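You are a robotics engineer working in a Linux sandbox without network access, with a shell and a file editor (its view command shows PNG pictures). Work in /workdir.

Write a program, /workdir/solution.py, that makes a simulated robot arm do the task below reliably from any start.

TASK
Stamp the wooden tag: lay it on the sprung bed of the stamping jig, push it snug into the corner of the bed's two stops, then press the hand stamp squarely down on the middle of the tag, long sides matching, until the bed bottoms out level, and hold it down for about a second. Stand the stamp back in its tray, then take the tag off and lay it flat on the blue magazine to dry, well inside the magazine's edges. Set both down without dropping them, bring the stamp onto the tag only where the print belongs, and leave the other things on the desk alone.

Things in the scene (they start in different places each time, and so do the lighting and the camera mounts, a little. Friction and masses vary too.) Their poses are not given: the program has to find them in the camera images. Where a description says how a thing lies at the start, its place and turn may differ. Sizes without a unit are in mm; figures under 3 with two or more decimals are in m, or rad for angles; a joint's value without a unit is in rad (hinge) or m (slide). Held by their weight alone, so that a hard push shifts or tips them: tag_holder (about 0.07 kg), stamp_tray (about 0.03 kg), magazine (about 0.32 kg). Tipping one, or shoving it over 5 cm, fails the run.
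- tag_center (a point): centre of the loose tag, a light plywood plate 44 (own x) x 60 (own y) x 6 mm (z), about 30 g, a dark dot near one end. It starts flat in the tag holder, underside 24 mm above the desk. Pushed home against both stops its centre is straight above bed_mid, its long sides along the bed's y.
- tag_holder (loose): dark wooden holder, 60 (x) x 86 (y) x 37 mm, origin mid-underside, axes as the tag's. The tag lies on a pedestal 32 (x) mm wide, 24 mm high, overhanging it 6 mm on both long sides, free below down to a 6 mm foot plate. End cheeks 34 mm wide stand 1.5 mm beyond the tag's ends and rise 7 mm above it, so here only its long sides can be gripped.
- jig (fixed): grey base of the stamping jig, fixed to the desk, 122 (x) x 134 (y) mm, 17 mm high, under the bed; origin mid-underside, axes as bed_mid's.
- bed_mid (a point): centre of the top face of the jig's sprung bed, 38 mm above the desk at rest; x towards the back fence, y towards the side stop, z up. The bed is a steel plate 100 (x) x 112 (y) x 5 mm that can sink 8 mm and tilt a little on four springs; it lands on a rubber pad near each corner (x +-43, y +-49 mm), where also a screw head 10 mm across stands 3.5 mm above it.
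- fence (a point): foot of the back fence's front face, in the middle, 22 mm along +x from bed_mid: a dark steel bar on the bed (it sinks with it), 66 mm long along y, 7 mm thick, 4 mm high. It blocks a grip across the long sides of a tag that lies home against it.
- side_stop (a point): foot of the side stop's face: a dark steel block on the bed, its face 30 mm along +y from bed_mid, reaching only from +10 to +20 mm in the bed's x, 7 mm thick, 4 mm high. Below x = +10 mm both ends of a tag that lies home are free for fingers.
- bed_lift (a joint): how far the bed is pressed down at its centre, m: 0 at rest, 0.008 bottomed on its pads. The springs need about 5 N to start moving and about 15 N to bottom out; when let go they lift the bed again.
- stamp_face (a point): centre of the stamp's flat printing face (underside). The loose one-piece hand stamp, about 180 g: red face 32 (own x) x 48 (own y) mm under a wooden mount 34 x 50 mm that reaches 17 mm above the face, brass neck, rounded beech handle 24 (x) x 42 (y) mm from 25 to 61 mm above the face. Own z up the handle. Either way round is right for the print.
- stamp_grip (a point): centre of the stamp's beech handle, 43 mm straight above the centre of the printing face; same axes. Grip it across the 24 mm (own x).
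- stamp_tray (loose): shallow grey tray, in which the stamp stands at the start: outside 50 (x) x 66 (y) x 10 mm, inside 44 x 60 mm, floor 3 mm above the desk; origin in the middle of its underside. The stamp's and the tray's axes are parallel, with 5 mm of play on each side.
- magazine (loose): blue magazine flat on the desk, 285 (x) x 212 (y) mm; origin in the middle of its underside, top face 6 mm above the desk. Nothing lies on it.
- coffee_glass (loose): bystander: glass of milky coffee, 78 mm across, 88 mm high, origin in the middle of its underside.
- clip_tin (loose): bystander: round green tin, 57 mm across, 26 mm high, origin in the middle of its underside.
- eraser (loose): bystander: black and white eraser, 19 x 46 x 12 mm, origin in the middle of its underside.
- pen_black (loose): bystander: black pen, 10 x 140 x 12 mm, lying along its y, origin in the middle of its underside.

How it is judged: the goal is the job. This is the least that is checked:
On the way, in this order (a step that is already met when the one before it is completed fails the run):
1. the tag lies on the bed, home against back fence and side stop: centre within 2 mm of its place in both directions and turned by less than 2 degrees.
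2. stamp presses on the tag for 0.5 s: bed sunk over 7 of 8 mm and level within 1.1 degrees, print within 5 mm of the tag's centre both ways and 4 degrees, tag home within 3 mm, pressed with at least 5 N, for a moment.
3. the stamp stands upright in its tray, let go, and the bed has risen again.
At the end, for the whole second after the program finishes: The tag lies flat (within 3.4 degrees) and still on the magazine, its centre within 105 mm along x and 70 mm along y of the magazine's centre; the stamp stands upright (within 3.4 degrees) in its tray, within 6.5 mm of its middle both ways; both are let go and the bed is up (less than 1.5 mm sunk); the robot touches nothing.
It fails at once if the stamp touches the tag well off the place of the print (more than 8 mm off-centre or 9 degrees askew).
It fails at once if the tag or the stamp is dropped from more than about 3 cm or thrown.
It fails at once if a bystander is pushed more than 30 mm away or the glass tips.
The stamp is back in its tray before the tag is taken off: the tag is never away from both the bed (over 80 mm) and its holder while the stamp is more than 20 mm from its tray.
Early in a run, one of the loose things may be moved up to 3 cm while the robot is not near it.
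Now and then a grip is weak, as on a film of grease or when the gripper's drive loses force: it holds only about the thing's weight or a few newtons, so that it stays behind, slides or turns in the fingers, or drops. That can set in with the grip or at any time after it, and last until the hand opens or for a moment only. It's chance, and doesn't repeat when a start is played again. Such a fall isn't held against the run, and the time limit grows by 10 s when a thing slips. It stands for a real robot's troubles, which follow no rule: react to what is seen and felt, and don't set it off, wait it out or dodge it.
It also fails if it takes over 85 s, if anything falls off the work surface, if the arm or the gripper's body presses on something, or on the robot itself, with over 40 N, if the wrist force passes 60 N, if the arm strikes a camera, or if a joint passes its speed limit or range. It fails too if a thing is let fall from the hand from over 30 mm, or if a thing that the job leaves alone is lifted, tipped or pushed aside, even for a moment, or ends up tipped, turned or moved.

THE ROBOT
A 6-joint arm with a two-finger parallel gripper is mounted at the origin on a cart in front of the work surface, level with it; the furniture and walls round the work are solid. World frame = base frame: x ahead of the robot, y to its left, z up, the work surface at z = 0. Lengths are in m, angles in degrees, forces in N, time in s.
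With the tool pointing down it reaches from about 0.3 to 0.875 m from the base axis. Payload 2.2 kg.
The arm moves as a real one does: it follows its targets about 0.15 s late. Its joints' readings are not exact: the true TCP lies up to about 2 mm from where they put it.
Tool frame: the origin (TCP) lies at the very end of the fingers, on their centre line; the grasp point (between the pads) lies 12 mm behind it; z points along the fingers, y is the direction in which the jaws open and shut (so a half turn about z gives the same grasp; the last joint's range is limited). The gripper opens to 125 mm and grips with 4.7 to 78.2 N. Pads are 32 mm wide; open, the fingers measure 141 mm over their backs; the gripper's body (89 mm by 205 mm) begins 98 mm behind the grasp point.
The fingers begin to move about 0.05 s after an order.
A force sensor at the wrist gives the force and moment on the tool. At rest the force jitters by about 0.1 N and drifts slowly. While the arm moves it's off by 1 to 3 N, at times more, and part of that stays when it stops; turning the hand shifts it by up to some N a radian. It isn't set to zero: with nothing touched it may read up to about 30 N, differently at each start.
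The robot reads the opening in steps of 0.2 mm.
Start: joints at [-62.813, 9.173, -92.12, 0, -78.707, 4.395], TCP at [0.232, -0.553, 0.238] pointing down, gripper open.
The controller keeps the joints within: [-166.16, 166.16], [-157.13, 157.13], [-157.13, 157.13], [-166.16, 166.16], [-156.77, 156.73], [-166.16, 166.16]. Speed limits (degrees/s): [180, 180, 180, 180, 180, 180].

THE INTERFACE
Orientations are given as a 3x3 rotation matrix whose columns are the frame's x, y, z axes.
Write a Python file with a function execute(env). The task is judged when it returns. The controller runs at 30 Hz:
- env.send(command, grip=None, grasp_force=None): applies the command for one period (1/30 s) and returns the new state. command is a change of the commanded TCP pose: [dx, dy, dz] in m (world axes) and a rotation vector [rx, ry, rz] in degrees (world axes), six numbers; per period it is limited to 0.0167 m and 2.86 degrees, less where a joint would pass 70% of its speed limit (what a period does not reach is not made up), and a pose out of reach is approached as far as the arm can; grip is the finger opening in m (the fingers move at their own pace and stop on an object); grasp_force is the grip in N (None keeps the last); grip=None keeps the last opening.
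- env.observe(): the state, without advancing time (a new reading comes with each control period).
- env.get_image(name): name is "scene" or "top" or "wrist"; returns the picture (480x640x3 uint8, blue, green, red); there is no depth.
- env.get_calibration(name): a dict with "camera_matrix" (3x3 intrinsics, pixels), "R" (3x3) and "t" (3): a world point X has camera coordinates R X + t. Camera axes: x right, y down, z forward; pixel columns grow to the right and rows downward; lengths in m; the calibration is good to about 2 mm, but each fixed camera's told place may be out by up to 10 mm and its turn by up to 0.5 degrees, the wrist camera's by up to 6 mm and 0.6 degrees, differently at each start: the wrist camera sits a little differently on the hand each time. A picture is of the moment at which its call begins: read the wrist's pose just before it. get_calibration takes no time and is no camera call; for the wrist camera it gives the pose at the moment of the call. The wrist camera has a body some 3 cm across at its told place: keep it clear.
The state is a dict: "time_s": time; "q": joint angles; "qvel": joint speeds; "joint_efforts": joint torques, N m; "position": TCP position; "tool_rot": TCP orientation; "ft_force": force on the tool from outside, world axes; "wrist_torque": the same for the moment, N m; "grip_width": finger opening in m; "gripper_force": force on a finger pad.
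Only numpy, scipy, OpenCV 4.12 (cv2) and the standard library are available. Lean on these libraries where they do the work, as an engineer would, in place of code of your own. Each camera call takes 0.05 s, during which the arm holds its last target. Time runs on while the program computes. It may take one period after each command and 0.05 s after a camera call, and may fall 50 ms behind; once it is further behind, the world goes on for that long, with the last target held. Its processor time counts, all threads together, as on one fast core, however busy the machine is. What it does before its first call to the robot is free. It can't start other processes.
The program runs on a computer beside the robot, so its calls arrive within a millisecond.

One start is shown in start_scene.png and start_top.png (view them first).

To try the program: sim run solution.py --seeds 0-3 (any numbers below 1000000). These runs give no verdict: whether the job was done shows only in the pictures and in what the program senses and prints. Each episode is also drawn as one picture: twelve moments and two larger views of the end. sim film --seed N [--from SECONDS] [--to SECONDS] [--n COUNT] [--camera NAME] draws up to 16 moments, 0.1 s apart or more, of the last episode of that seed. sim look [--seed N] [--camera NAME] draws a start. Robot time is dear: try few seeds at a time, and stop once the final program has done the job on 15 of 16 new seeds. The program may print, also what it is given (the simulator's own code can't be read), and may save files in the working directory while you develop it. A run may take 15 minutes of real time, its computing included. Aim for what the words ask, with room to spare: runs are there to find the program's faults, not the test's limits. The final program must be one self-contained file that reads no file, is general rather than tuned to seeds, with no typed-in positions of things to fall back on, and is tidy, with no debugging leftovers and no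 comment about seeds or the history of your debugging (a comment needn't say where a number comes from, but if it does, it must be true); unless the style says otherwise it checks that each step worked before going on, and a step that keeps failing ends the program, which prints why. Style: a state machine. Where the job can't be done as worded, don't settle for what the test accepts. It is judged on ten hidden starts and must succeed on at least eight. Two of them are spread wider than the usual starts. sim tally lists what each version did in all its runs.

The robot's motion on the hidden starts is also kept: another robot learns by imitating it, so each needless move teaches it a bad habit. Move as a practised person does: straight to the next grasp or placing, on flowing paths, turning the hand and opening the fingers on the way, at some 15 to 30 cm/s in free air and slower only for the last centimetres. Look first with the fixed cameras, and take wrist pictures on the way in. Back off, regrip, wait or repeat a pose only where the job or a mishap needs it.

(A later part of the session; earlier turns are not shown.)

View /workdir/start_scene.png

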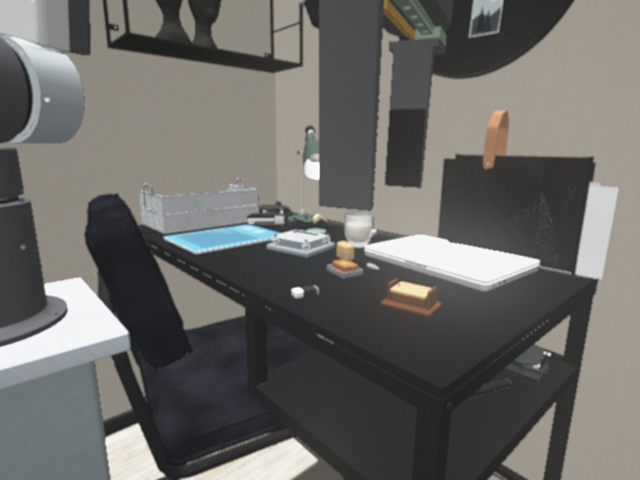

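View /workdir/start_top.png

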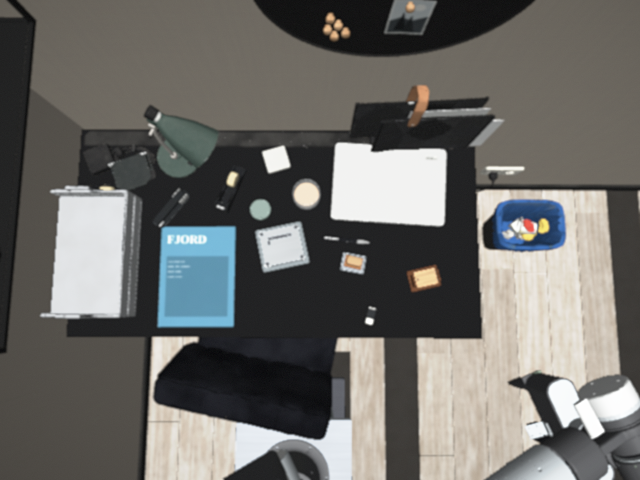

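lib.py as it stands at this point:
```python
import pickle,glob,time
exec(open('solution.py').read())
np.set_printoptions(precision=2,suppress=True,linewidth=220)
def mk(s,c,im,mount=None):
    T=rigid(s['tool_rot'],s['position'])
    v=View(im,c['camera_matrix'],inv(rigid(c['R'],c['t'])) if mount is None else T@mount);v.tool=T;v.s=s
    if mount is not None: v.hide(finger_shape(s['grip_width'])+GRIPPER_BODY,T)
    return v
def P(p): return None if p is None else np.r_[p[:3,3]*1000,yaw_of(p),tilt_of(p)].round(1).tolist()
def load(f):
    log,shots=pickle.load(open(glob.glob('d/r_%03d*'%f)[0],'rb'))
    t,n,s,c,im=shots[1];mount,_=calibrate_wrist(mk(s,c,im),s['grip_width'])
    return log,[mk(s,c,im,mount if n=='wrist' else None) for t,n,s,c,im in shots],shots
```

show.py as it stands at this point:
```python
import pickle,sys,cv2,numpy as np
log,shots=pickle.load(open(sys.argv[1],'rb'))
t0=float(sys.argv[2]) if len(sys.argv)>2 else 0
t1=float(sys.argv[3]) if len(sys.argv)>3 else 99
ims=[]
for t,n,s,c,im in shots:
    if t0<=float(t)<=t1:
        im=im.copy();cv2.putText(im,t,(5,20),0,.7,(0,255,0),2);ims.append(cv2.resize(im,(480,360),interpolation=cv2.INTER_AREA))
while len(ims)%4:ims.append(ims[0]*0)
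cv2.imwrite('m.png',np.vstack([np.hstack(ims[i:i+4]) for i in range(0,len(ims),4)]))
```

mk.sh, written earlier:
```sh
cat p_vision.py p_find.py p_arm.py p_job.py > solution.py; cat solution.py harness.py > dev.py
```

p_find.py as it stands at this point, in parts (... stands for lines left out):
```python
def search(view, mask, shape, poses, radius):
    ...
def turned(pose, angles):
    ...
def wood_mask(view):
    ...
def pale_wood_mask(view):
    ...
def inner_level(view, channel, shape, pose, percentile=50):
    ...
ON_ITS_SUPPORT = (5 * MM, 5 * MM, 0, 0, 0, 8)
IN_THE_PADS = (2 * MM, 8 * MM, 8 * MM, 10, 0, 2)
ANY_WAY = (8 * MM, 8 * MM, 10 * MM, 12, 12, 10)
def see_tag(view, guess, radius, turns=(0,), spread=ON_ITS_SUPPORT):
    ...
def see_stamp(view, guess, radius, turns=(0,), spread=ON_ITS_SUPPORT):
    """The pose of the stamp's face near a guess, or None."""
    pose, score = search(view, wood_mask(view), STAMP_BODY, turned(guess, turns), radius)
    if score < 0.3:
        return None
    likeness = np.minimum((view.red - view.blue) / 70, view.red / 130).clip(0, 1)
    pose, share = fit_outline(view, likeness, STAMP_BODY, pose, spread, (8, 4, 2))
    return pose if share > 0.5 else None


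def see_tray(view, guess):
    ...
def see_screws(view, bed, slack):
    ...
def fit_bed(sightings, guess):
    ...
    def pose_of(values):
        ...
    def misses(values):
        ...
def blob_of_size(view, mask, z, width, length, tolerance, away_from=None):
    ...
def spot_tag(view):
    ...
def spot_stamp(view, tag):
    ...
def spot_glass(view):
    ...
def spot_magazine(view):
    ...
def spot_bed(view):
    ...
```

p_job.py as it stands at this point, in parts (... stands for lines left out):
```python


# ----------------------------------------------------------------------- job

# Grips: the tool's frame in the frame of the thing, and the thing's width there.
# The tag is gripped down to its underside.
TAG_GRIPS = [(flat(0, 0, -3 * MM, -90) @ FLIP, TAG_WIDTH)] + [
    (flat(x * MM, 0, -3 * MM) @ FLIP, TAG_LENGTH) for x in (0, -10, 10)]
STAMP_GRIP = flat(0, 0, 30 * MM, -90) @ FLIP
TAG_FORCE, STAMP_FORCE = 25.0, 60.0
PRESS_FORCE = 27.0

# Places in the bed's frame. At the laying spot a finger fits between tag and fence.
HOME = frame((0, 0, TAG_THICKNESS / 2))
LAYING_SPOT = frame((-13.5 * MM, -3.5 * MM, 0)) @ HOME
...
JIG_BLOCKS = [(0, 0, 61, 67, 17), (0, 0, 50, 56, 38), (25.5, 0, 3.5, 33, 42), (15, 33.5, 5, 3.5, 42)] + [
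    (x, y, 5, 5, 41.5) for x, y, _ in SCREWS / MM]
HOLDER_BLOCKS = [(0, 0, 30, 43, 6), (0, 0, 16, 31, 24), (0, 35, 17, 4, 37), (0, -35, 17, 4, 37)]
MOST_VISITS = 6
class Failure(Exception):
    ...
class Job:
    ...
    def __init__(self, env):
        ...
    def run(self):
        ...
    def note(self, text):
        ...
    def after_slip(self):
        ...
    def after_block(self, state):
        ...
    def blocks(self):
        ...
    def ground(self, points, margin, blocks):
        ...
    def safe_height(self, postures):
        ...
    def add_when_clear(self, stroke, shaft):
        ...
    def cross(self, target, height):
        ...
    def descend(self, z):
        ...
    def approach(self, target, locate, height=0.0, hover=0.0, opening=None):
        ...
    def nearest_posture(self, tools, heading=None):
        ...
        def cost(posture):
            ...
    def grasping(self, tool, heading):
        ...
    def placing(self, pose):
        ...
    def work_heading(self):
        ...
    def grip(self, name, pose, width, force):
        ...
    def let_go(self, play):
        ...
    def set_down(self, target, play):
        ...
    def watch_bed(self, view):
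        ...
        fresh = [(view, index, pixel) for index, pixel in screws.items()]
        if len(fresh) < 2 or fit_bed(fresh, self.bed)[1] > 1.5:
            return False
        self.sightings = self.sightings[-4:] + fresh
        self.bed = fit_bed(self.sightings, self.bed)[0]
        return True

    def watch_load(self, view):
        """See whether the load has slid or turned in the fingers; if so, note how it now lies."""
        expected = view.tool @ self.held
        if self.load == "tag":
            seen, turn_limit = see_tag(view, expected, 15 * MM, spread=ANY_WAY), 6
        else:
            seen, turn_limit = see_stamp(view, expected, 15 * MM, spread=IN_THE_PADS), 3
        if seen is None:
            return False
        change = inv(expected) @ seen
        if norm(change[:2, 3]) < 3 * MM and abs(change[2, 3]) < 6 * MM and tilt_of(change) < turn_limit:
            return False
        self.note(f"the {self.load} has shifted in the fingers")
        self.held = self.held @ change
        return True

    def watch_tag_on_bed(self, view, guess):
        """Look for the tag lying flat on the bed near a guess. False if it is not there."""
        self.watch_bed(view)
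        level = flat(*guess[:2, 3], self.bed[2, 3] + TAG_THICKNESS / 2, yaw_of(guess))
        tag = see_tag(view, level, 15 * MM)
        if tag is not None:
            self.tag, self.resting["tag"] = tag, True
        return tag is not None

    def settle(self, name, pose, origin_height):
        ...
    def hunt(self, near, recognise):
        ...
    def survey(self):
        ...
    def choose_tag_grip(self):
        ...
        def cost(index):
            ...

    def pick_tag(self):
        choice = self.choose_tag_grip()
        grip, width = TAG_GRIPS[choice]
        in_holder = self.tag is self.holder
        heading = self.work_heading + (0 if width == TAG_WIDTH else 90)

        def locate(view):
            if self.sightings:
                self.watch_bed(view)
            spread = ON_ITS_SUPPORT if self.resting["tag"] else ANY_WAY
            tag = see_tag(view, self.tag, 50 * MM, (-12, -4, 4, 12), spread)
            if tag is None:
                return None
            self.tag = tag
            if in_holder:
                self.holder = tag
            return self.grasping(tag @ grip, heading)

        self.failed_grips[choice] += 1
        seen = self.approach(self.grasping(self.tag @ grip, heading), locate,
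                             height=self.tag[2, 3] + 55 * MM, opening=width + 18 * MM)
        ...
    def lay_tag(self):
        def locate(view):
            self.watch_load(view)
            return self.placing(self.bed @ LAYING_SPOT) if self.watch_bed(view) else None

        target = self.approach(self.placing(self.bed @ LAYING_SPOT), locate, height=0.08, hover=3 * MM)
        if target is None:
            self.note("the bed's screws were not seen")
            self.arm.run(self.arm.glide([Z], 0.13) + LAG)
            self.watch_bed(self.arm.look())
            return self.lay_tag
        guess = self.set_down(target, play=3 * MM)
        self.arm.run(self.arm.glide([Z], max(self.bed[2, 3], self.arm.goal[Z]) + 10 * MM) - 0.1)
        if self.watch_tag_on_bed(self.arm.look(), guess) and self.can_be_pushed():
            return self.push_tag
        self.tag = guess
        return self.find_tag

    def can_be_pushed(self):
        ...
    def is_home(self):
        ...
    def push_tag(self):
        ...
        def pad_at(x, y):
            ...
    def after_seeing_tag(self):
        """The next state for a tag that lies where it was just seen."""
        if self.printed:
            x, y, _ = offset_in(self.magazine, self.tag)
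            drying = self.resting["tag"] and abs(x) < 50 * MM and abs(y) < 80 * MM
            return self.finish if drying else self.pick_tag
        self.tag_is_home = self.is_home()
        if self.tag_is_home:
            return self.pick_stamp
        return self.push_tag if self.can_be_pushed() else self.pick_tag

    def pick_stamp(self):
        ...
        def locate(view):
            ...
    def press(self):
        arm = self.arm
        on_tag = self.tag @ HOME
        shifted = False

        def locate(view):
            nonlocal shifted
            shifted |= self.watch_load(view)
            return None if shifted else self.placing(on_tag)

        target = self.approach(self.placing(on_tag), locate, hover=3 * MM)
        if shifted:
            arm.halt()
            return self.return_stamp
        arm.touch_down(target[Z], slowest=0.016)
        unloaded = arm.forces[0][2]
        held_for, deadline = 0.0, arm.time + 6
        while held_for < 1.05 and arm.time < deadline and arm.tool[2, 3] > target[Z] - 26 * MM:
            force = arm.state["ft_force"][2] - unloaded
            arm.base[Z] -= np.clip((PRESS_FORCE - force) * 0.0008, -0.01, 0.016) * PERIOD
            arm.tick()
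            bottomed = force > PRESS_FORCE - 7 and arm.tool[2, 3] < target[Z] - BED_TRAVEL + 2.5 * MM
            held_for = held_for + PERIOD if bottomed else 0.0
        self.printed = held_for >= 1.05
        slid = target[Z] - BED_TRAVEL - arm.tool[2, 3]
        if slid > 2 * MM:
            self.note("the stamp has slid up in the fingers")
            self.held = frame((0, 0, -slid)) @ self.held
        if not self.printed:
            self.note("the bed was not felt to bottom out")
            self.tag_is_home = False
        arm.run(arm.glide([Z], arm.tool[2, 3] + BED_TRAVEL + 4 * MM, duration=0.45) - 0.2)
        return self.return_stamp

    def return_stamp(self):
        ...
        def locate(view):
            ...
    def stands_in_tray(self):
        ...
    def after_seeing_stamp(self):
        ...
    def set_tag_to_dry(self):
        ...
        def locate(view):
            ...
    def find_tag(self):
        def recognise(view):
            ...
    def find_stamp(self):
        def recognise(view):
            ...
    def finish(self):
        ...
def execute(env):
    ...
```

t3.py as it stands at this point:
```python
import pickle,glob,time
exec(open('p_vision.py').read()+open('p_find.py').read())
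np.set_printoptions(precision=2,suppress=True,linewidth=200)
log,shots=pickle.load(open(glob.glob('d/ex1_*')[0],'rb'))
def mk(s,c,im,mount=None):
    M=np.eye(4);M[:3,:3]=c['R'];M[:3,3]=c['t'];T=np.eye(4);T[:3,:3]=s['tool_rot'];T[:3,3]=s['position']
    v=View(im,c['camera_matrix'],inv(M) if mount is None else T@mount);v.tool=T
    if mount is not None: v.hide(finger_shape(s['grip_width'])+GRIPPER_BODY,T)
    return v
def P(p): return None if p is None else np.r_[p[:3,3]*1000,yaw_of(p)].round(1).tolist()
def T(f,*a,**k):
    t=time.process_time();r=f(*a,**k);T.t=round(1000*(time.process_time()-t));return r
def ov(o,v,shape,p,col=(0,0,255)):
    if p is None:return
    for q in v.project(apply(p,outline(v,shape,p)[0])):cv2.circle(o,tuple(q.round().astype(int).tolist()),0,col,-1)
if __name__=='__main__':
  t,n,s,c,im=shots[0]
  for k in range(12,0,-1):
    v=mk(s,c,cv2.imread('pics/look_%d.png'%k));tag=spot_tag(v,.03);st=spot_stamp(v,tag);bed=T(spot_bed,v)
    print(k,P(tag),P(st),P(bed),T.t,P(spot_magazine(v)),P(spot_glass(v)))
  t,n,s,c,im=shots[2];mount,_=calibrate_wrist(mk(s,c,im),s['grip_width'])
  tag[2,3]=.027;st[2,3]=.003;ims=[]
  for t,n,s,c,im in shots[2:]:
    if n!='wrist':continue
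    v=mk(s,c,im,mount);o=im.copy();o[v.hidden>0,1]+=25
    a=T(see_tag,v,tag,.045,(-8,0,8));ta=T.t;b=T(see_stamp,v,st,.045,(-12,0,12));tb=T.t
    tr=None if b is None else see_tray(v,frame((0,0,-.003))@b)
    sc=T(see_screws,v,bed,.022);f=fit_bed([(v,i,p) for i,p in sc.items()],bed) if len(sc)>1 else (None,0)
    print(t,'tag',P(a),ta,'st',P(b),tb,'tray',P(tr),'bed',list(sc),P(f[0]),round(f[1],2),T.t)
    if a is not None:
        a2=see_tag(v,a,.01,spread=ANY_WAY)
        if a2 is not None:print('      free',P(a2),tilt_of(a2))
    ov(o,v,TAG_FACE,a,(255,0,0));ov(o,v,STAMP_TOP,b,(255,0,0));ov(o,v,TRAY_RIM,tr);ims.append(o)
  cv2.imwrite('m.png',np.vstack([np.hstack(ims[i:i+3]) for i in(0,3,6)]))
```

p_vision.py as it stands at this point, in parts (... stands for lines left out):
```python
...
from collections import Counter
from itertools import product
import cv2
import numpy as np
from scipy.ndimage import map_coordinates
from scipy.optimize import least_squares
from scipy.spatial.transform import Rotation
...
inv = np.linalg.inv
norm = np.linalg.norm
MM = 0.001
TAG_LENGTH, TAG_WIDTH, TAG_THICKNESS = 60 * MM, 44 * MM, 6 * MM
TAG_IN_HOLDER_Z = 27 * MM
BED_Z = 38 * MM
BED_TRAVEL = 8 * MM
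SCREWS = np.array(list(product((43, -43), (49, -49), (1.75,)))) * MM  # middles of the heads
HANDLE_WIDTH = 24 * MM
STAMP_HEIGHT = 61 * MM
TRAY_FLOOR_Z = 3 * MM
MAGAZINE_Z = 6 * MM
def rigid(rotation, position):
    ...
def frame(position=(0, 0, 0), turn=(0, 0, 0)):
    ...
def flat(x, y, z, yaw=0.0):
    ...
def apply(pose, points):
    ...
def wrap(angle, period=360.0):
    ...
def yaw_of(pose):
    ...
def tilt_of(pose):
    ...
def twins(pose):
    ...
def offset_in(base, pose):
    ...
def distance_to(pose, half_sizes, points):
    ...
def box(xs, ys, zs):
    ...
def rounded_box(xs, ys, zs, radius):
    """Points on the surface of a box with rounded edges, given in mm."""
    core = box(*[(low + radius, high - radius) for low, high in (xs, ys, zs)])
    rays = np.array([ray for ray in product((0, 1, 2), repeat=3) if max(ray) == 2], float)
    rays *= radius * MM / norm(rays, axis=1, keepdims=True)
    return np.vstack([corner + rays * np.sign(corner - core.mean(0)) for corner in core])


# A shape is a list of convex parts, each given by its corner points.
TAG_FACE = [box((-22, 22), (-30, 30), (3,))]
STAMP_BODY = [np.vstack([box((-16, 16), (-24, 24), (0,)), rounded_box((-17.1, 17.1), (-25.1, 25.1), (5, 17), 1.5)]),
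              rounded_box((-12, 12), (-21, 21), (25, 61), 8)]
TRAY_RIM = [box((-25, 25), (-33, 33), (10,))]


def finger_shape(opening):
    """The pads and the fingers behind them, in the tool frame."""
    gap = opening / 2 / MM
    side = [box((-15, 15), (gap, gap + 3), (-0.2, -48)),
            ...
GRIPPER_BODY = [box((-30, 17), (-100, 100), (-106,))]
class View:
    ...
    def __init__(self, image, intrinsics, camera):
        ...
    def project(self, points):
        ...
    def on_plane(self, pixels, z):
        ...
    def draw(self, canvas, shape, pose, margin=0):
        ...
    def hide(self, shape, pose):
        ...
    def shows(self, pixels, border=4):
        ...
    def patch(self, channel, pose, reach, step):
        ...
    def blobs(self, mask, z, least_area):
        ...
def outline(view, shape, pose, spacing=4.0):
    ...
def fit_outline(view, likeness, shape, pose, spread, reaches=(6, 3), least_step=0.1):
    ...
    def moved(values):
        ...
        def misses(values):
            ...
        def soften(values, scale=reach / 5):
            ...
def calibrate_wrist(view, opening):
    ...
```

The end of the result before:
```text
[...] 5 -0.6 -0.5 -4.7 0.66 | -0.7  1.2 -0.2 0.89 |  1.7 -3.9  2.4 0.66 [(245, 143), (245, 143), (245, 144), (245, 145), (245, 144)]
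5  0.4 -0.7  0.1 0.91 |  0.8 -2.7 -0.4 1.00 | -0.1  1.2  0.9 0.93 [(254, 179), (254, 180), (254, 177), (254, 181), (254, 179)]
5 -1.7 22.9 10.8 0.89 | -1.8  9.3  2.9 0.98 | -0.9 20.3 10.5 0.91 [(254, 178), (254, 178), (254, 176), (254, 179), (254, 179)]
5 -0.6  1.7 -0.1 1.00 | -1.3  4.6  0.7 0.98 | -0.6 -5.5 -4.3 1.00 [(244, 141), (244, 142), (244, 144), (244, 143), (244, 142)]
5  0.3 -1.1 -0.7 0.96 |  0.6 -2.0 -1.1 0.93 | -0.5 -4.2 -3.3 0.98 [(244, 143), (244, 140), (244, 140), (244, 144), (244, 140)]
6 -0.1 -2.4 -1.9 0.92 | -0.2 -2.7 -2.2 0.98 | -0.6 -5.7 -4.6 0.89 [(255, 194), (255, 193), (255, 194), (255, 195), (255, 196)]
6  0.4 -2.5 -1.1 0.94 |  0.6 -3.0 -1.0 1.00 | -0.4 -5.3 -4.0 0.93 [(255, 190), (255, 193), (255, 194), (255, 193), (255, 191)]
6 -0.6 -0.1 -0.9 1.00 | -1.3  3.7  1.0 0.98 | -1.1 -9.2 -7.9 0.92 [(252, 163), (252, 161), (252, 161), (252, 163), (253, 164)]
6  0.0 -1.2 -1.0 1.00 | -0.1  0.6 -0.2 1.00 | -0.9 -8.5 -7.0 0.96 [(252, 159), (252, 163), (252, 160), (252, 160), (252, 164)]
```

```bash
cd /workdir; cat > ed.py <<'E'
def sub(f,a,b,n=1):
    s=open(f).read();assert s.count(a)>=1,(f,a);open(f,'w').write(s.replace(a,b) if n==0 else s.replace(a,b,n))
def between(f,a,b,new):
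    s=open(f).read();i=s.index(a);j=s.index(b,i);open(f,'w').write(s[:i]+new+s[j:])
E
python3 - <<'E'
from ed import *
sub('p_find.py','likeness = np.minimum((view.red - view.blue) / 70, view.red / 130).clip(0, 1)','likeness = ((view.red - view.blue) / (view.red + view.blue + 20) / 0.3).clip(0, 1)')
between('p_job.py','    def watch_load','    def watch_tag_on_bed','''    def watch_load(self, view):
        """If the load is seen to have slid or turned in the fingers, note how it now lies."""
        expected = view.tool @ self.held
        if self.load == "tag":
            shape, seen = TAG_FACE, see_tag(view, expected, 15 * MM, spread=ANY_WAY)
        else:
            view.hide(TAG_FACE, self.tag)
            view.hide(HOLDER_BODY, self.holder)
            shape, seen = STAMP_BODY, see_stamp(view, expected, 15 * MM, spread=IN_THE_PADS)
        if seen is None:
            return
        points, normals = outline(view, shape, expected)
        before, after = (view.project(apply(pose, points)) for pose in (expected, seen))
        shift = np.abs(((after - before) * normals).sum(1))[view.shows(before)]
        if shift.max(initial=0) > 5:
            self.note(f"the {self.load} has shifted in the fingers")
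            self.held = inv(view.tool) @ seen

''')
sub('p_vision.py','TRAY_RIM =','HOLDER_BODY = [np.vstack([box((-30, 30), (-43, 43), (-27, -21)), box((-17, 17), (-39, 39), (10,))])]  # round the tag\nTRAY_RIM =')
between('p_job.py','        shifted = False\n','        arm.touch_down(target[Z], slowest=0.016)','''
        def locate(view):
            self.watch_load(view)
            return self.placing(on_tag)

        target = self.approach(self.placing(on_tag), locate, hover=3 * MM)
        if tilt_of(self.held @ FLIP) > 5:
            arm.halt()
            return self.return_stamp
''')
sub('p_job.py','''            drying = self.resting["tag"] and abs(x) < 50 * MM and abs(y) < 80 * MM
            return self.finish if drying else self.pick_tag
''','''            if abs(x) > 50 * MM or abs(y) > 80 * MM:
                return self.pick_tag
            if not self.resting["tag"]:
                raise Failure("the tag is on the magazine, but the magazine does not lie flat on the desk")
            return self.finish
''')
sub('p_job.py','(0, -10, 10)]','(0, -12, 12)]')
sub('p_find.py','''    pose, score = search(view, wood_mask(view), STAMP_BODY, turned(guess, turns), radius)
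    if score < 0.3:''','''    pose, score = search(view, wood_mask(view), STAMP_BODY, turned(guess, turns), radius)
    if score < 0.25:''')
E
cat >> harness.py <<'E'
_wl=Job.watch_load
def _wl2(j,view):
    e=view.tool@j.held;h=j.held;_wl(j,view)
    if h is not j.held: print('      change',P(inv(h)@j.held))
Job.watch_load=_wl2
_sm=spot_magazine
def spot_magazine(v):
    r=_sm(v);print('      magazine',P(r));return r
E
sh mk.sh; cat > t7.py <<'E'
from lib import *
for f,z,x in((2,33,-.5),(3,31.6,-.1),(4,31.3,-.2),(5,32,-1.1),(6,31.4,-.4)):
    log,V,shots=load(f);held=frame((x*MM,0,z*MM))@inv(flat(0,0,0,-90)@FLIP)
    bed={2:(496.6,-52.7,8.7),3:(530.1,94,-7.8),4:(505.1,-86.3,-10.5),5:(536.8,-29.5,15.7),6:(494.4,-53.6,5.9)}[f]
    out=[]
    for v in [v for v,s in zip(V,shots) if s[1]=='wrist' and abs(s[2]['grip_width']-.0238)<.001][:6]:
        g=v.tool@held;v.hide(TAG_FACE,flat(bed[0]*MM,bed[1]*MM,.041,bed[2]));p=see_stamp(v,g,.015,spread=IN_THE_PADS)
        if p is None:out.append(None);continue
        pts,n=outline(v,STAMP_BODY,g);a,b=v.project(apply(g,pts)),v.project(apply(p,pts))
        out.append(round(float(np.abs(((a-b)*n).sum(1))[v.shows(a)].max()),1))
    print(f,out)
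E
python3 t7.py;  sim run dev.py --seeds 6-11
```

```text
2 [1.0, 2.0, 2.1, 2.2]
3 [None, None, 2.2, 1.6]
4 [1.5, None, 1.2, 2.2]
5 [0.8, None, None, 1.4, 1.1, 2.0]
6 [1.4, None, 1.5, 1.0]
seed 6: ran (23.44 s, 0.11 s of it while the program computed)
  peaks (forces smoothed over 0.04 s; joint_speed as a share of its limit): {'wrist_N': 26.57, 'joint_speed': 0.37}
  printed:
      0.0 s  survey
          magazine [545.9, 239.1, 6.0, -82.4, 0.0]
      0.1 s  pick_tag
          grip True err [ 1.  -1.   1.8] held [-1.4, 0.0, -1.2, -90.0, 0.1] w 43.7
      3.0 s  lay_tag
          touch True -0.7 4.6N
          onbed True [-11.8, -4.8, 3.0, -0.3, 0.0] bed [550.6, -143.9, 38.4, 2.8, 0.0]
      5.3 s  push_tag
          onbed True [0.0, -0.4, 3.0, -0.4, 0.0] bed [550.6, -143.7, 38.4, 2.8, 0.0]
      7.1 s  pick_stamp
          grip True err [ 1.  -0.2  1.4] held [-0.3, 0.0, 31.4, -90.0, 0.0] w 23.8
      9.3 s  press
          touch True -0.9 4.6N
     13.5 s  return_stamp
          touch True 0.0 6.4N
          magazine [569.4, 236.6, 6.0, -82.4, 0.0]
          tray True [1.8, -0.4, 3.0, -0.2, 0.0]
          tray True [1.8, -0.4, 3.0, -0.2, 0.0]
     16.4 s  pick_tag
          grip True err [ 1.2 -1.   1.7] held [10.8, 0.0, -1.2, 0.0, 0.1] w 59.7
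     18.8 s  set_tag_to_dry
          touch True 0.7 3.3N
     21.9 s  finish
          mag [20.2, 1.5, 3.0, 84.7, 0.0]
    d/r_008_1778.pkl
seed 7: ran (22.68 s, 0.1 s of it while the program computed)
  peaks (forces smoothed over 0.04 s; joint_speed as a share of its limit): {'wrist_N': 28.02, 'joint_speed': 0.28}
  printed:
      0.0 s  survey
          magazine [538.1, 321.8, 6.0, -83.8, 0.0]
      0.1 s  pick_tag
          grip True err [ 1.4 -0.7  1.9] held [-0.5, 0.0, -1.1, -90.0, 0.1] w 43.7
      3.6 s  lay_tag
          touch True 0.0 3.1N
          onbed True [-11.8, -4.1, 3.0, -0.2, 0.0] bed [498.5, -51.5, 37.7, -9.6, 0.0]
      5.5 s  push_tag
          onbed True [0.1, -0.3, 3.0, -0.2, 0.0] bed [498.5, -51.5, 37.8, -9.6, 0.0]
      7.3 s  pick_stamp
          grip True err [ 1.3 -0.1  1.7] held [-0.1, 0.0, 31.7, -90.0, 0.1] w 23.8
      9.3 s  press
          touch True -0.1 4.5N
     13.1 s  return_stamp
          touch True 0.0 7.6N
          magazine [524.3, 314.2, 6.0, -83.8, 0.0]
          tray True [1.6, -0.5, 3.0, -0.2, 0.0]
          tray True [1.6, -0.5, 3.0, -0.2, 0.0]
     15.8 s  pick_tag
          grip True err [ 1.4 -0.4  1.9] held [10.5, 0.0, -1.1, -0.0, 0.1] w 59.7
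     18.0 s  set_tag_to_dry
          touch True 0.4 4.5N
     21.2 s  finish
          mag [20.3, 1.7, 3.0, 73.8, 0.0]
    d/r_007_1781.pkl
seed 8: ran (26.06 s, 0.11 s of it while the program computed)
  peaks (forces smoothed over 0.04 s; joint_speed as a share of its limit): {'wrist_N': 25.96, 'joint_speed': 0.27}
  printed:
      0.0 s  survey
          magazine [541.0, 283.3, 6.0, -83.2, 0.0]
      0.1 s  pick_tag
          grip True err [ 1.  -0.4  1.3] held [-0.3, 0.0, -1.7, -90.0, 0.1] w 43.7
      3.6 s  lay_tag
          touch True -0.4 5.0N
          onbed True [-12.2, -4.5, 3.0, -0.2, 0.0] bed [534.7, 58.7, 38.2, 13.1, 0.0]
      5.9 s  push_tag
          onbed True [-0.2, -0.1, 3.0, -0.5, 0.0] bed [534.6, 58.5, 38.1, 13.1, 0.0]
      7.7 s  pick_stamp
          grip True err [ 1.  -0.2  1.5] held [-0.5, 0.0, 31.5, -90.0, 0.1] w 23.8
     10.6 s  press
          touch True -0.4 4.2N
     15.6 s  return_stamp
          touch True 0.0 6.1N
          magazine [555.8, 286.0, 6.0, -82.9, 0.0]
          tray True [1.1, -1.2, 3.0, -0.5, 0.0]
          tray True [1.1, -1.2, 3.0, -0.5, 0.0]
     19.1 s  pick_tag
          grip True err [ 1.  -0.3  1.2] held [11.1, 0.0, -1.7, -0.0, 0.1] w 59.7
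     22.0 s  set_tag_to_dry
          touch True 0.5 4.0N
     24.6 s  finish
          mag [21.5, 1.2, 3.0, 95.6, 0.0]
    d/r_010_1782.pkl
seed 9: ran (26.38 s, 0.12 s of it while the program computed)
  peaks (forces smoothed over 0.04 s; joint_speed as a share of its limit): {'wrist_N': 25.6, 'joint_speed': 0.29}
  printed:
      0.0 s  survey
          magazine [540.0, 299.7, 6.0, -89.6, 0.0]
      0.1 s  pick_tag
          grip True err [ 1.3 -0.5  1.7] held [-0.2, 0.0, -1.3, -90.0, 0.1] w 43.7
      3.5 s  lay_tag
          touch True -0.8 3.4N
          onbed True [-11.8, -4.1, 3.0, -0.2, 0.0] bed [525.4, 78.0, 38.1, -10.9, 0.0]
      5.8 s  push_tag
          onbed True [0.1, -0.2, 3.0, -0.2, 0.0] bed [525.4, 77.9, 37.9, -10.9, 0.0]
      7.7 s  pick_stamp
          grip True err [ 0.7 -0.4  1.3] held [-0.4, 0.0, 31.3, -90.0, 0.0] w 23.8
     10.7 s  press
          touch True -0.3 4.6N
     15.7 s  return_stamp
          touch True 0.0 6.7N
          magazine [557.2, 307.4, 6.0, -89.0, 0.0]
          tray True [1.5, -0.8, 3.0, -0.0, 0.0]
          tray True [1.5, -0.8, 3.0, -0.0, 0.0]
     19.3 s  pick_tag
          grip True err [ 1.1 -0.5  1.4] held [10.8, 0.0, -1.6, 0.0, 0.1] w 59.7
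     22.3 s  set_tag_to_dry
          touch True 0.4 3.0N
     24.9 s  finish
          mag [21.1, 1.1, 3.0, 77.6, 0.0]
    d/r_009_1783.pkl
seed 10: ran (23.38 s, 0.05 s of it while the program computed)
  peaks (forces smoothed over 0.04 s; joint_speed as a share of its limit): {'wrist_N': 26.17, 'joint_speed': 0.42}
  printed:
      0.0 s  survey
          magazine [541.5, 281.9, 6.0, -83.4, 0.0]
      0.1 s  pick_tag
          grip True err [ 1.  -0.9  1.8] held [-0.2, 0.0, -1.2, -90.0, 0.1] w 43.7
      2.6 s  lay_tag
          touch True -0.5 4.3N
          onbed True [-11.9, -4.4, 3.0, -0.5, 0.0] bed [515.6, 61.4, 38.1, 7.1, 0.0]
      6.0 s  push_tag
          onbed True [-0.1, -0.4, 3.0, -0.2, 0.0] bed [515.5, 61.5, 37.9, 7.1, 0.0]
      7.9 s  pick_stamp
          grip True err [1.1 0.2 1.4] held [0.3, 0.0, 31.4, -90.0, 0.1] w 23.8
     10.0 s  press
          touch True -0.4 4.9N
     14.2 s  return_stamp
          touch True 4.0 17.1N
          magazine [547.9, 261.9, 6.0, -83.4, 0.0]
          tray True [2.2, 2.9, 3.0, -0.1, 0.0]
          tray True [2.2, 2.9, 3.0, -0.1, 0.0]
     16.7 s  pick_tag
          grip True err [ 1.6 -0.2  1.9] held [10.5, 0.0, -1.1, 0.0, 0.1] w 59.7
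     19.4 s  set_tag_to_dry
          touch True 0.4 7.3N
     21.9 s  finish
          mag [20.1, 1.3, 3.0, 90.4, 0.0]
    d/r_011_1812.pkl
seed 11: ran (28.43 s, 0.05 s of it while the program computed)
  peaks (forces smoothed over 0.04 s; joint_speed as a share of its limit): {'wrist_N': 24.89, 'joint_speed': 0.29}
  printed:
      0.0 s  survey
          magazine [524.8, 301.5, 6.0, 89.4, 0.0]
      0.1 s  pick_tag
          grip True err [ 1.3 -0.3  2.1] held [-0.2, 0.0, -0.9, -90.0, 0.1] w 43.7
      3.2 s  lay_tag
      3.5 s  the tag has slipped out of the fingers
      3.5 s  find_tag
          settle [621.1, -228.7, 25.2, -5.5, 0.6] [621.1, -228.7, 27.0, -5.5, 0.0] {'tag': np.True_, 'stamp': True}
      4.5 s  pick_tag
          grip True err [ 1.3 -0.6  1.9] held [-0.5, 0.0, -1.2, -90.0, 0.1] w 43.7
      5.6 s  lay_tag
          touch True -1.2 3.5N
          onbed True [-11.6, -4.2, 3.0, -0.4, 0.0] bed [612.6, -76.6, 38.7, -16.5, 0.0]
      7.9 s  push_tag
          onbed True [0.0, -0.4, 3.0, -0.4, 0.0] bed [612.5, -77.0, 38.0, -16.3, 0.0]
      9.8 s  pick_stamp
          grip True err [ 0.9 -0.7  1.7] held [-0.9, 0.0, 31.7, -90.0, 0.1] w 23.8
     12.3 s  press
          touch True -0.0 3.3N
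     17.6 s  the stamp has slid up in the fingers
     17.8 s  return_stamp
          touch True 0.1 12.1N
          magazine [516.4, 327.0, 6.0, 89.5, 0.0]
          tray True [0.8, -2.5, 3.0, -0.1, 0.0]
          tray True [0.8, -2.5, 3.0, -0.1, 0.0]
     21.1 s  pick_tag
          grip True err [ 0.5 -1.6  1.4] held [11.0, 0.0, -1.6, 0.0, 0.1] w 59.7
     23.6 s  set_tag_to_dry
          touch True 0.3 3.1N
     26.9 s  finish
          mag [-15.2, -2.1, 3.0, -106.0, 0.0]
    d/r_012_1815.pkl
seed 6 drawn, picture: /workdir/pics/film_13_6.png
seed 7 drawn, picture: /workdir/pics/film_13_7.png
seed 8 drawn, picture: /workdir/pics/film_13_8.png
seed 9 drawn, picture: /workdir/pics/film_13_9.png
seed 10 drawn, picture: /workdir/pics/film_13_10.png
seed 11 drawn, picture: /workdir/pics/film_13_11.png
6 run
```

```bash
cd /workdir; python3 plot.py d/r_011* 15.3 16.2;  python3 show.py d/r_011* 14 17; cp m.png m1.png; python3 plot.py d/r_012* 3.0 3.6 ; for s in $(seq 20 59); do sim look --seed $s --camera top >/dev/null; done; ls pics | grep look | wc -l
```

View /workdir/m1.png

View /workdir/p.png

View /workdir/pics/part_0_3.png

```text
15.33 [ 543.5 -151.3   96.5] [  4.1 -32.3  -0.1] [-0.8  0.3 -2.2] w 14.0 23.8 F 60.0
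15.42 [ 545.9 -171.4   96.3] [  3.4 -26.2  -0.5] [ 1.9 -0.9  0.1] w 14.0 23.8 F 60.0
15.45 [ 546.4 -177.2   96.2] [  3.7 -26.7  -2.2] [-0.8 -0.6 -0.6] w 14.0 23.8 F 60.0
15.48 [ 547.  -182.1   96.1] [  3.8 -26.1  -4.9] [-0.8  3.6 -1.2] w 14.0 23.8 F 60.0
15.52 [ 548.4 -188.5   95.7] [  2.8 -23.3  -8.2] [ 1.2  2.4 -2.5] w 14.0 23.8 F 60.0
15.55 [ 549.3 -195.9   94.9] [  2.2 -18.7 -11.7] [ 2.9 -0.1 -1.5] w 14.0 23.8 F 60.0
15.58 [ 549.8 -202.2   93.2] [  1.9 -14.5 -14.9] [ 1.  -2.3  0.9] w 14.0 23.8 F 60.0
15.62 [ 550.5 -206.8   90.5] [  1.3 -11.  -17.4] [ 0.1 -2.1  0.7] w 14.0 23.8 F 60.0
15.70 [ 551.  -214.2   80.6] [  0.9  -3.9 -21. ] [-0.  -1.9 -1.1] w 14.0 23.8 F 60.0
15.73 [ 550.2 -215.7   76.5] [  1.8  -2.4 -22. ] [-2.6 -0.5 -1.4] w 14.0 23.8 F 60.0
15.77 [ 550.9 -216.7   72.5] [  1.1  -1.5 -22.8] [-2.1 -0.7 -0. ] w 14.0 23.8 F 60.0
15.80 [ 553.2 -217.6   68.1] [ -1.2  -0.5 -22.6] [ 2.3 -0.3 -1. ] w 14.0 23.8 F 60.0
15.83 [ 554.4 -218.1   63.1] [ -2.4   0.  -21. ] [ 4.1  0.2 -1. ] w 14.0 23.8 F 60.0
15.87 [ 554.  -218.1   57.6] [ -2.   -0.  -18.8] [ 3.1  0.7 -1.4] w 14.0 23.8 F 60.0
15.90 [ 552.9 -217.6   52.1] [ -0.9  -0.5 -15.5] [ 0.2  0.5 -3. ] w 14.0 23.8 F 60.0
15.93 [ 551.8 -217.1   47.2] [  0.2  -1.  -11.5] [ 0.   0.8 -3.2] w 14.0 23.8 F 60.0
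15.97 [ 551.2 -216.8   43.1] [ 0.9 -1.3 -8. ] [-0.2  1.  -2.5] w 14.0 23.8 F 60.0
16.00 [ 550.9 -216.7   40. ] [ 1.1 -1.4 -5.6] [ 0.2  0.5 -2.7] w 14.0 23.8 F 60.0
16.03 [ 550.9 -216.7   38.5] [ 1.1 -1.5 -4.6] [-2.7  8.4 16.4] w 14.0 23.8 F 60.0
16.07 [ 553.2 -217.5   38.6] [-1.2 -0.6 -0.1] [ 2.9 -1.2  0.1] w 25.3 23.8 F 60.0
16.10 [ 554.  -217.8   38.5] [-2.  -0.4  0. ] [0.1 0.4 2.4] w 29.2 24.2 F 0.3
16.13 [ 553.7 -217.7   37.7] [-1.7 -0.4  0.8] [ 2.6 -0.5 -0.2] w 34.3 25.8 F 0.0
16.17 [ 552.4 -217.3   37. ] [-0.4 -0.8  1.4] [-1.   1.3 -1.1] w 39.7 28.6 F 0.0
3.02 [ 625.7 -229.7   25.9] [-0.6 -0.1 -1.9] [-0.7  0.8 -0.6] w 41.3 52.0 F 0.0
3.05 [ 626.1 -230.    26.1] [-1.   0.2 -2.1] [-0.4  0.5 -0.1] w 37.5 47.7 F 0.3
3.08 [ 626.2 -230.2   26.1] [-1.1  0.3 -2.1] [-1.   0.2 -0. ] w 35.0 43.7 F 17.2
3.12 [ 626.4 -230.2   26.1] [-1.3  0.3 -2.1] [-1.4  0.3  0.6] w 34.0 43.7 F 25.0
3.15 [ 626.4 -230.1   26.1] [-1.3  0.3 -2.1] [-1.2  0.6  0.4] w 34.0 43.7 F 25.0
3.18 [ 626.4 -230.2   26.1] [-1.3  0.3 -2.1] [-1.6  0.7  0.7] w 34.0 43.7 F 25.0
3.22 [ 626.4 -230.2   26.1] [-1.3  0.3 -2.1] [-1.5  0.7  1. ] w 34.0 43.7 F 25.0
3.25 [ 626.4 -230.1   26.1] [-1.3  0.3 -2.1] [-1.7  0.8  1.7] w 34.0 43.7 F 25.0
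3.28 [ 626.6 -230.2   26. ] [-1.5  0.4 -1.3] [-0.7  0.4  0.4] w 34.0 43.9 F 10.5
3.32 [ 626.6 -230.2   25.7] [-1.5  0.4  0.7] [-0.4  0.3 -0. ] w 34.0 43.9 F 3.5
3.35 [ 626.3 -230.1   25.5] [-1.2  0.3  3.8] [-1.2  0.5 -0.5] w 34.0 43.9 F 2.3
3.38 [ 626.  -230.1   25.4] [-0.9  0.2  7.5] [-1.2  0.8 -0.9] w 34.0 43.9 F 2.1
3.42 [ 625.8 -230.    25.6] [-0.7  0.1 11.6] [ 0.3  0.6 -1.5] w 34.0 43.9 F 2.1
3.45 [ 624.8 -229.7   26.5] [ 0.1  0.5 15.4] [ 0.2  0.2 -1.4] w 34.0 43.9 F 2.0
3.48 [ 623.4 -229.3   28.3] [ 1.1  1.9 18.7] [-0.9  0.9 -1.3] w 34.0 43.9 F 2.0
3.52 [ 622.5 -229.    31.2] [ 1.2  4.6 21.1] [-1.1  0.1 -0.7] w 34.0 42.0 F 0.0
3.55 [ 622.1 -228.8   35.2] [ 0.6  8.3 22.4] [-2.1 -0.3 -0.3] w 34.0 38.0 F 0.0
3.58 [ 622.1 -228.3   40.1] [ 0.5  7.1 18.2] [-1.6 -1.4 -0.7] w 34.0 36.1 F 0.0
69
```

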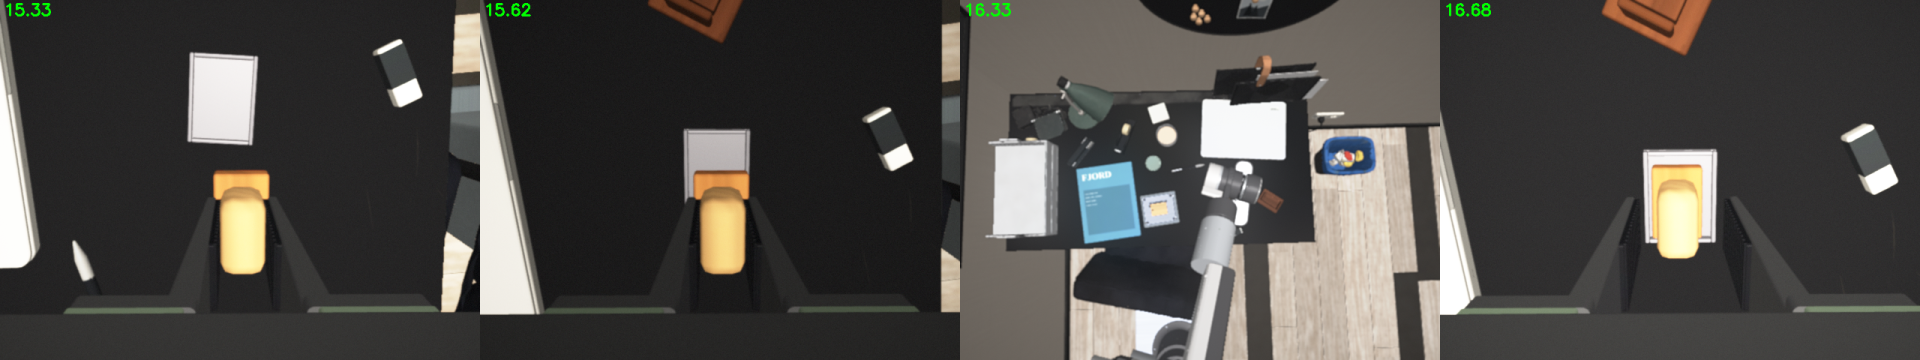

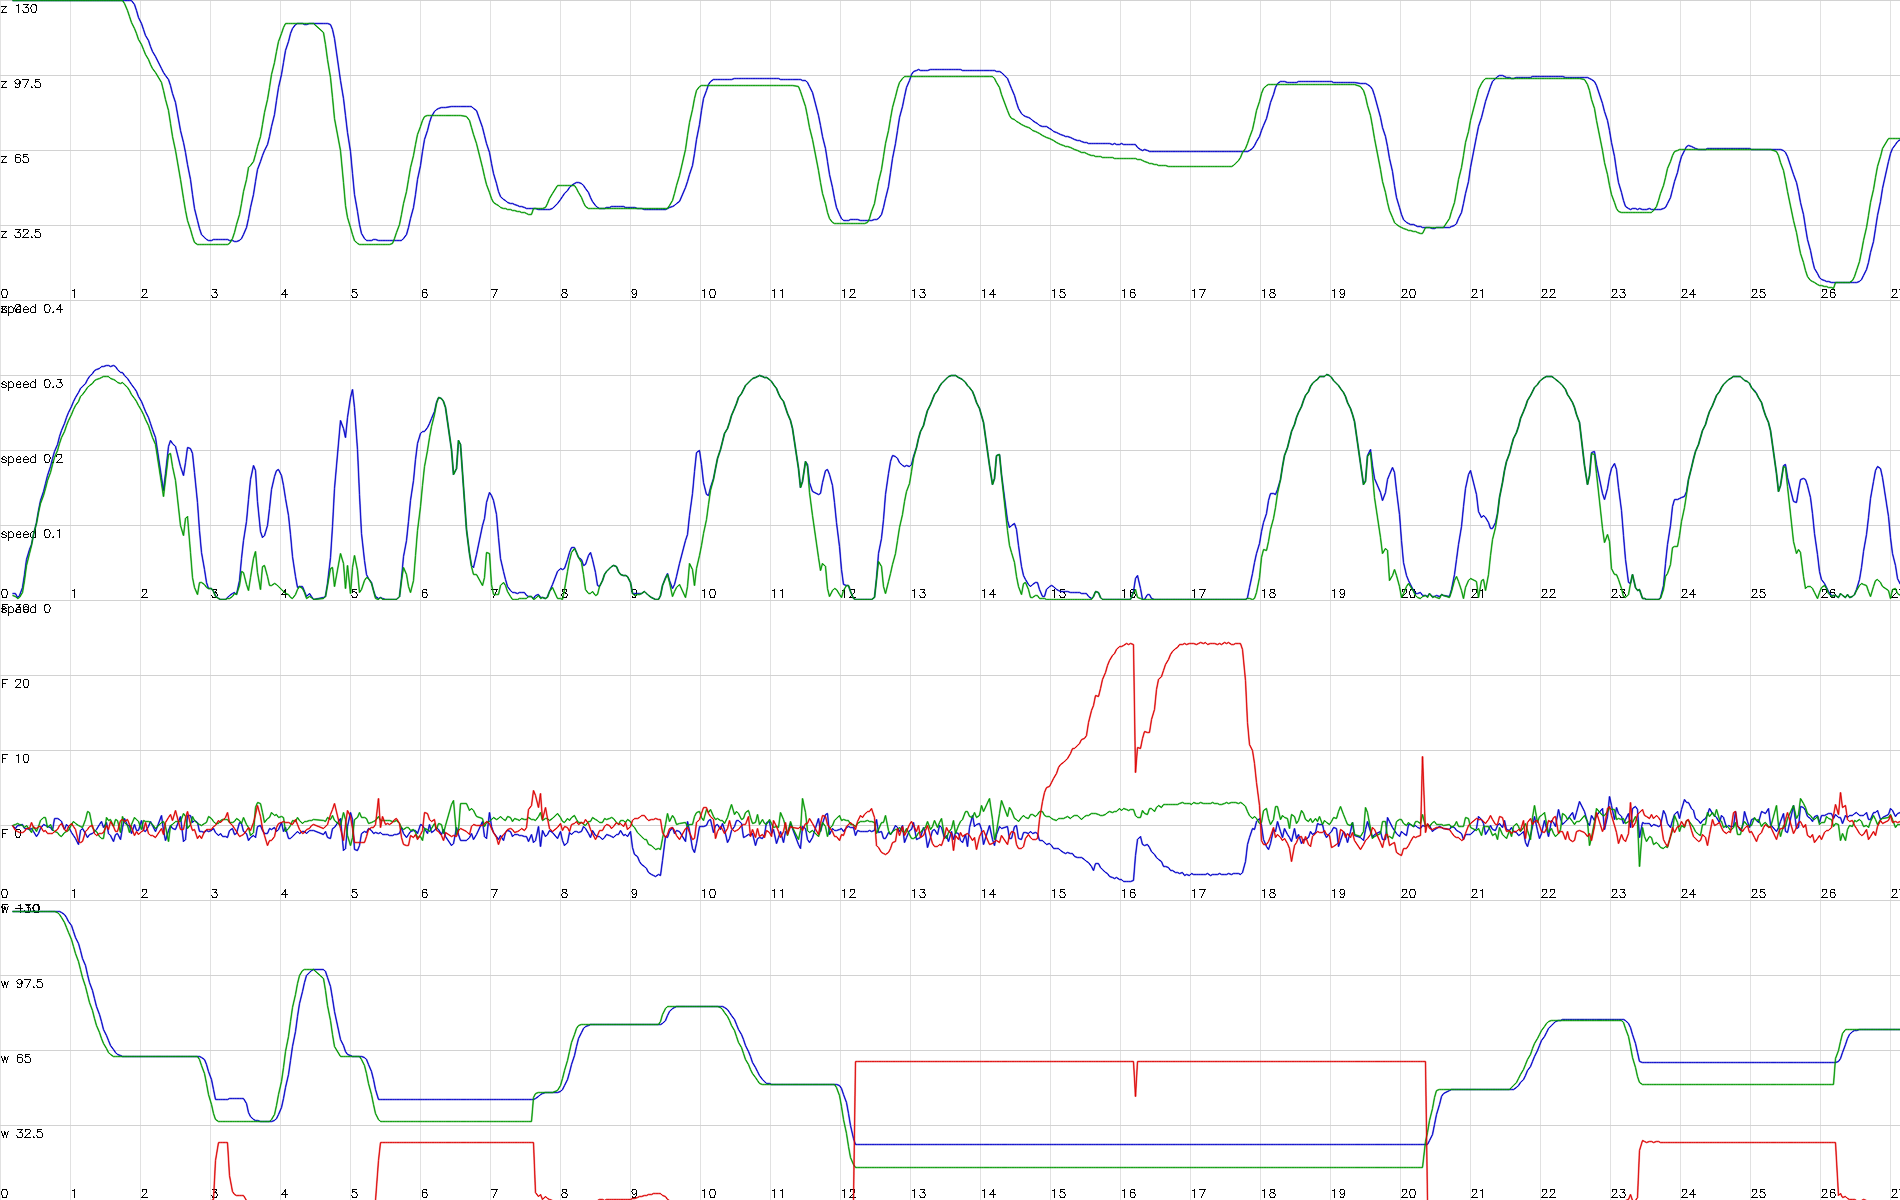

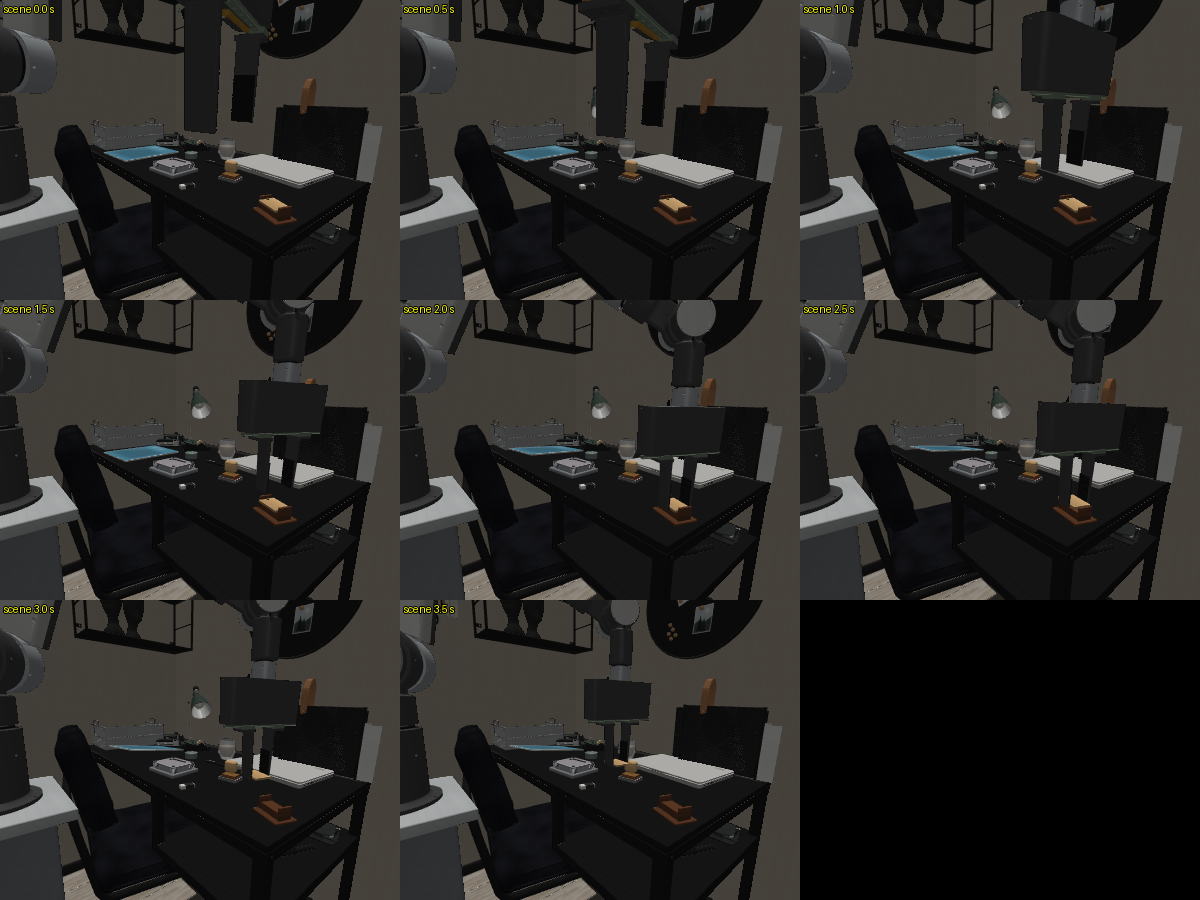

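```bash
cd /workdir; cat > t8.py <<'E'
from lib import *
ims=[]
for f in (3,4,5,6,7,8,9,10,11,12):
    log,V,shots=load(f)
    tops=[s[4] for s in shots if s[1]=='top']
    ims.append(np.vstack([(255*(cv2.resize(t[165:255,125:215],None,fx=2.1,fy=2.1,interpolation=cv2.INTER_CUBIC)/255.)**.6).astype(np.uint8) for t in tops[:2]]))
    # tray fits
    out=[];tray=None
    for v,s in zip(V,shots):
        w=s[2]['grip_width']
        if s[1]!='wrist':continue
        if tray is None:
            st=spot_stamp(V[0],spot_tag(V[0]))
            if norm((v.tool-st)[:2,3])<.08 and float(s[0])>7:
                p=see_stamp(v,flat(*st[:2,3],.003,yaw_of(st)),.05,(-15,-5,5,15))
                if p is not None:tray=see_tray(v,flat(*p[:2,3],0,yaw_of(p)))
        elif norm((v.tool-tray)[:2,3])<.09 and len(out)<6:
            if abs(w-.0238)<.001:v.hide(STAMP_BODY,v.tool@inv(flat(0,0,.0314,-90)@FLIP))
            t=see_tray(v,tray);out.append((s[0],None if t is None else [round(float(a),1) for a in np.array(offset_in(tray,t))*(1e3,1e3,1)]))
    print(f,out)
cv2.imwrite('m.png',np.hstack(ims))
E
python3 t8.py
```

View /workdir/m.png

```text
3 [('9.57', [0.5, -0.1, 0.0]), ('15.76', [0.1, 0.0, 0.0]), ('16.04', [0.5, 0.1, 0.2]), ('17.48', [0.7, 0.1, -0.1])]
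4 [('8.38', [0.1, 0.5, 0.0]), ('13.86', [0.0, -0.1, 0.1]), ('14.14', [0.1, 1.0, 0.2]), ('15.51', [0.2, 1.4, 0.2])]
5 [('8.37', [0.1, 0.0, 0.0]), ('12.00', [-0.1, 0.1, 0.1]), ('12.25', [0.0, 0.3, 0.2]), ('13.45', [0.1, 0.3, 0.0]), ('13.50', [0.1, 0.2, 0.1]), ('13.78', [0.2, 0.1, 0.0])]
6 [('8.55', [0.4, 0.2, -0.0]), ('14.03', [-0.0, -0.0, 0.0]), ('14.32', [0.3, 0.4, 0.2]), ('15.45', [0.5, 0.3, -0.1])]
7 [('8.52', [-0.0, -0.2, 0.0]), ('14.07', [-0.7, -0.0, -1.3]), ('14.35', [-0.7, -0.1, -1.4]), ('15.75', [-0.6, -0.1, -1.3])]
8 [('8.51', [0.3, 0.1, -0.0]), ('14.66', [-0.0, -0.0, 0.0]), ('14.94', [0.2, 0.1, 0.1]), ('16.38', [0.3, 0.2, 0.0])]
9 [('9.92', [0.1, 0.2, 0.0]), ('17.63', [0.0, -0.1, -0.0]), ('17.92', [0.2, 0.2, 0.1]), ('19.28', [0.4, 1.2, -0.0])]
10 [('9.89', [0.4, 0.2, -0.0]), ('17.44', [-0.0, 0.0, 0.0]), ('17.73', [0.4, 0.1, -0.1]), ('19.09', [0.8, 0.8, 0.0])]
11 [('9.25', [0.3, -0.3, -0.0]), ('15.33', [0.1, -0.1, 0.0]), ('15.62', [0.2, -0.1, 0.1]), ('16.68', [0.2, -1.5, 0.0])]
12 [('11.60', [0.2, 1.3, 0.2]), ('19.35', None), ('19.63', [-0.1, 1.0, 0.3]), ('21.00', [0.9, 3.0, 0.3])]
```

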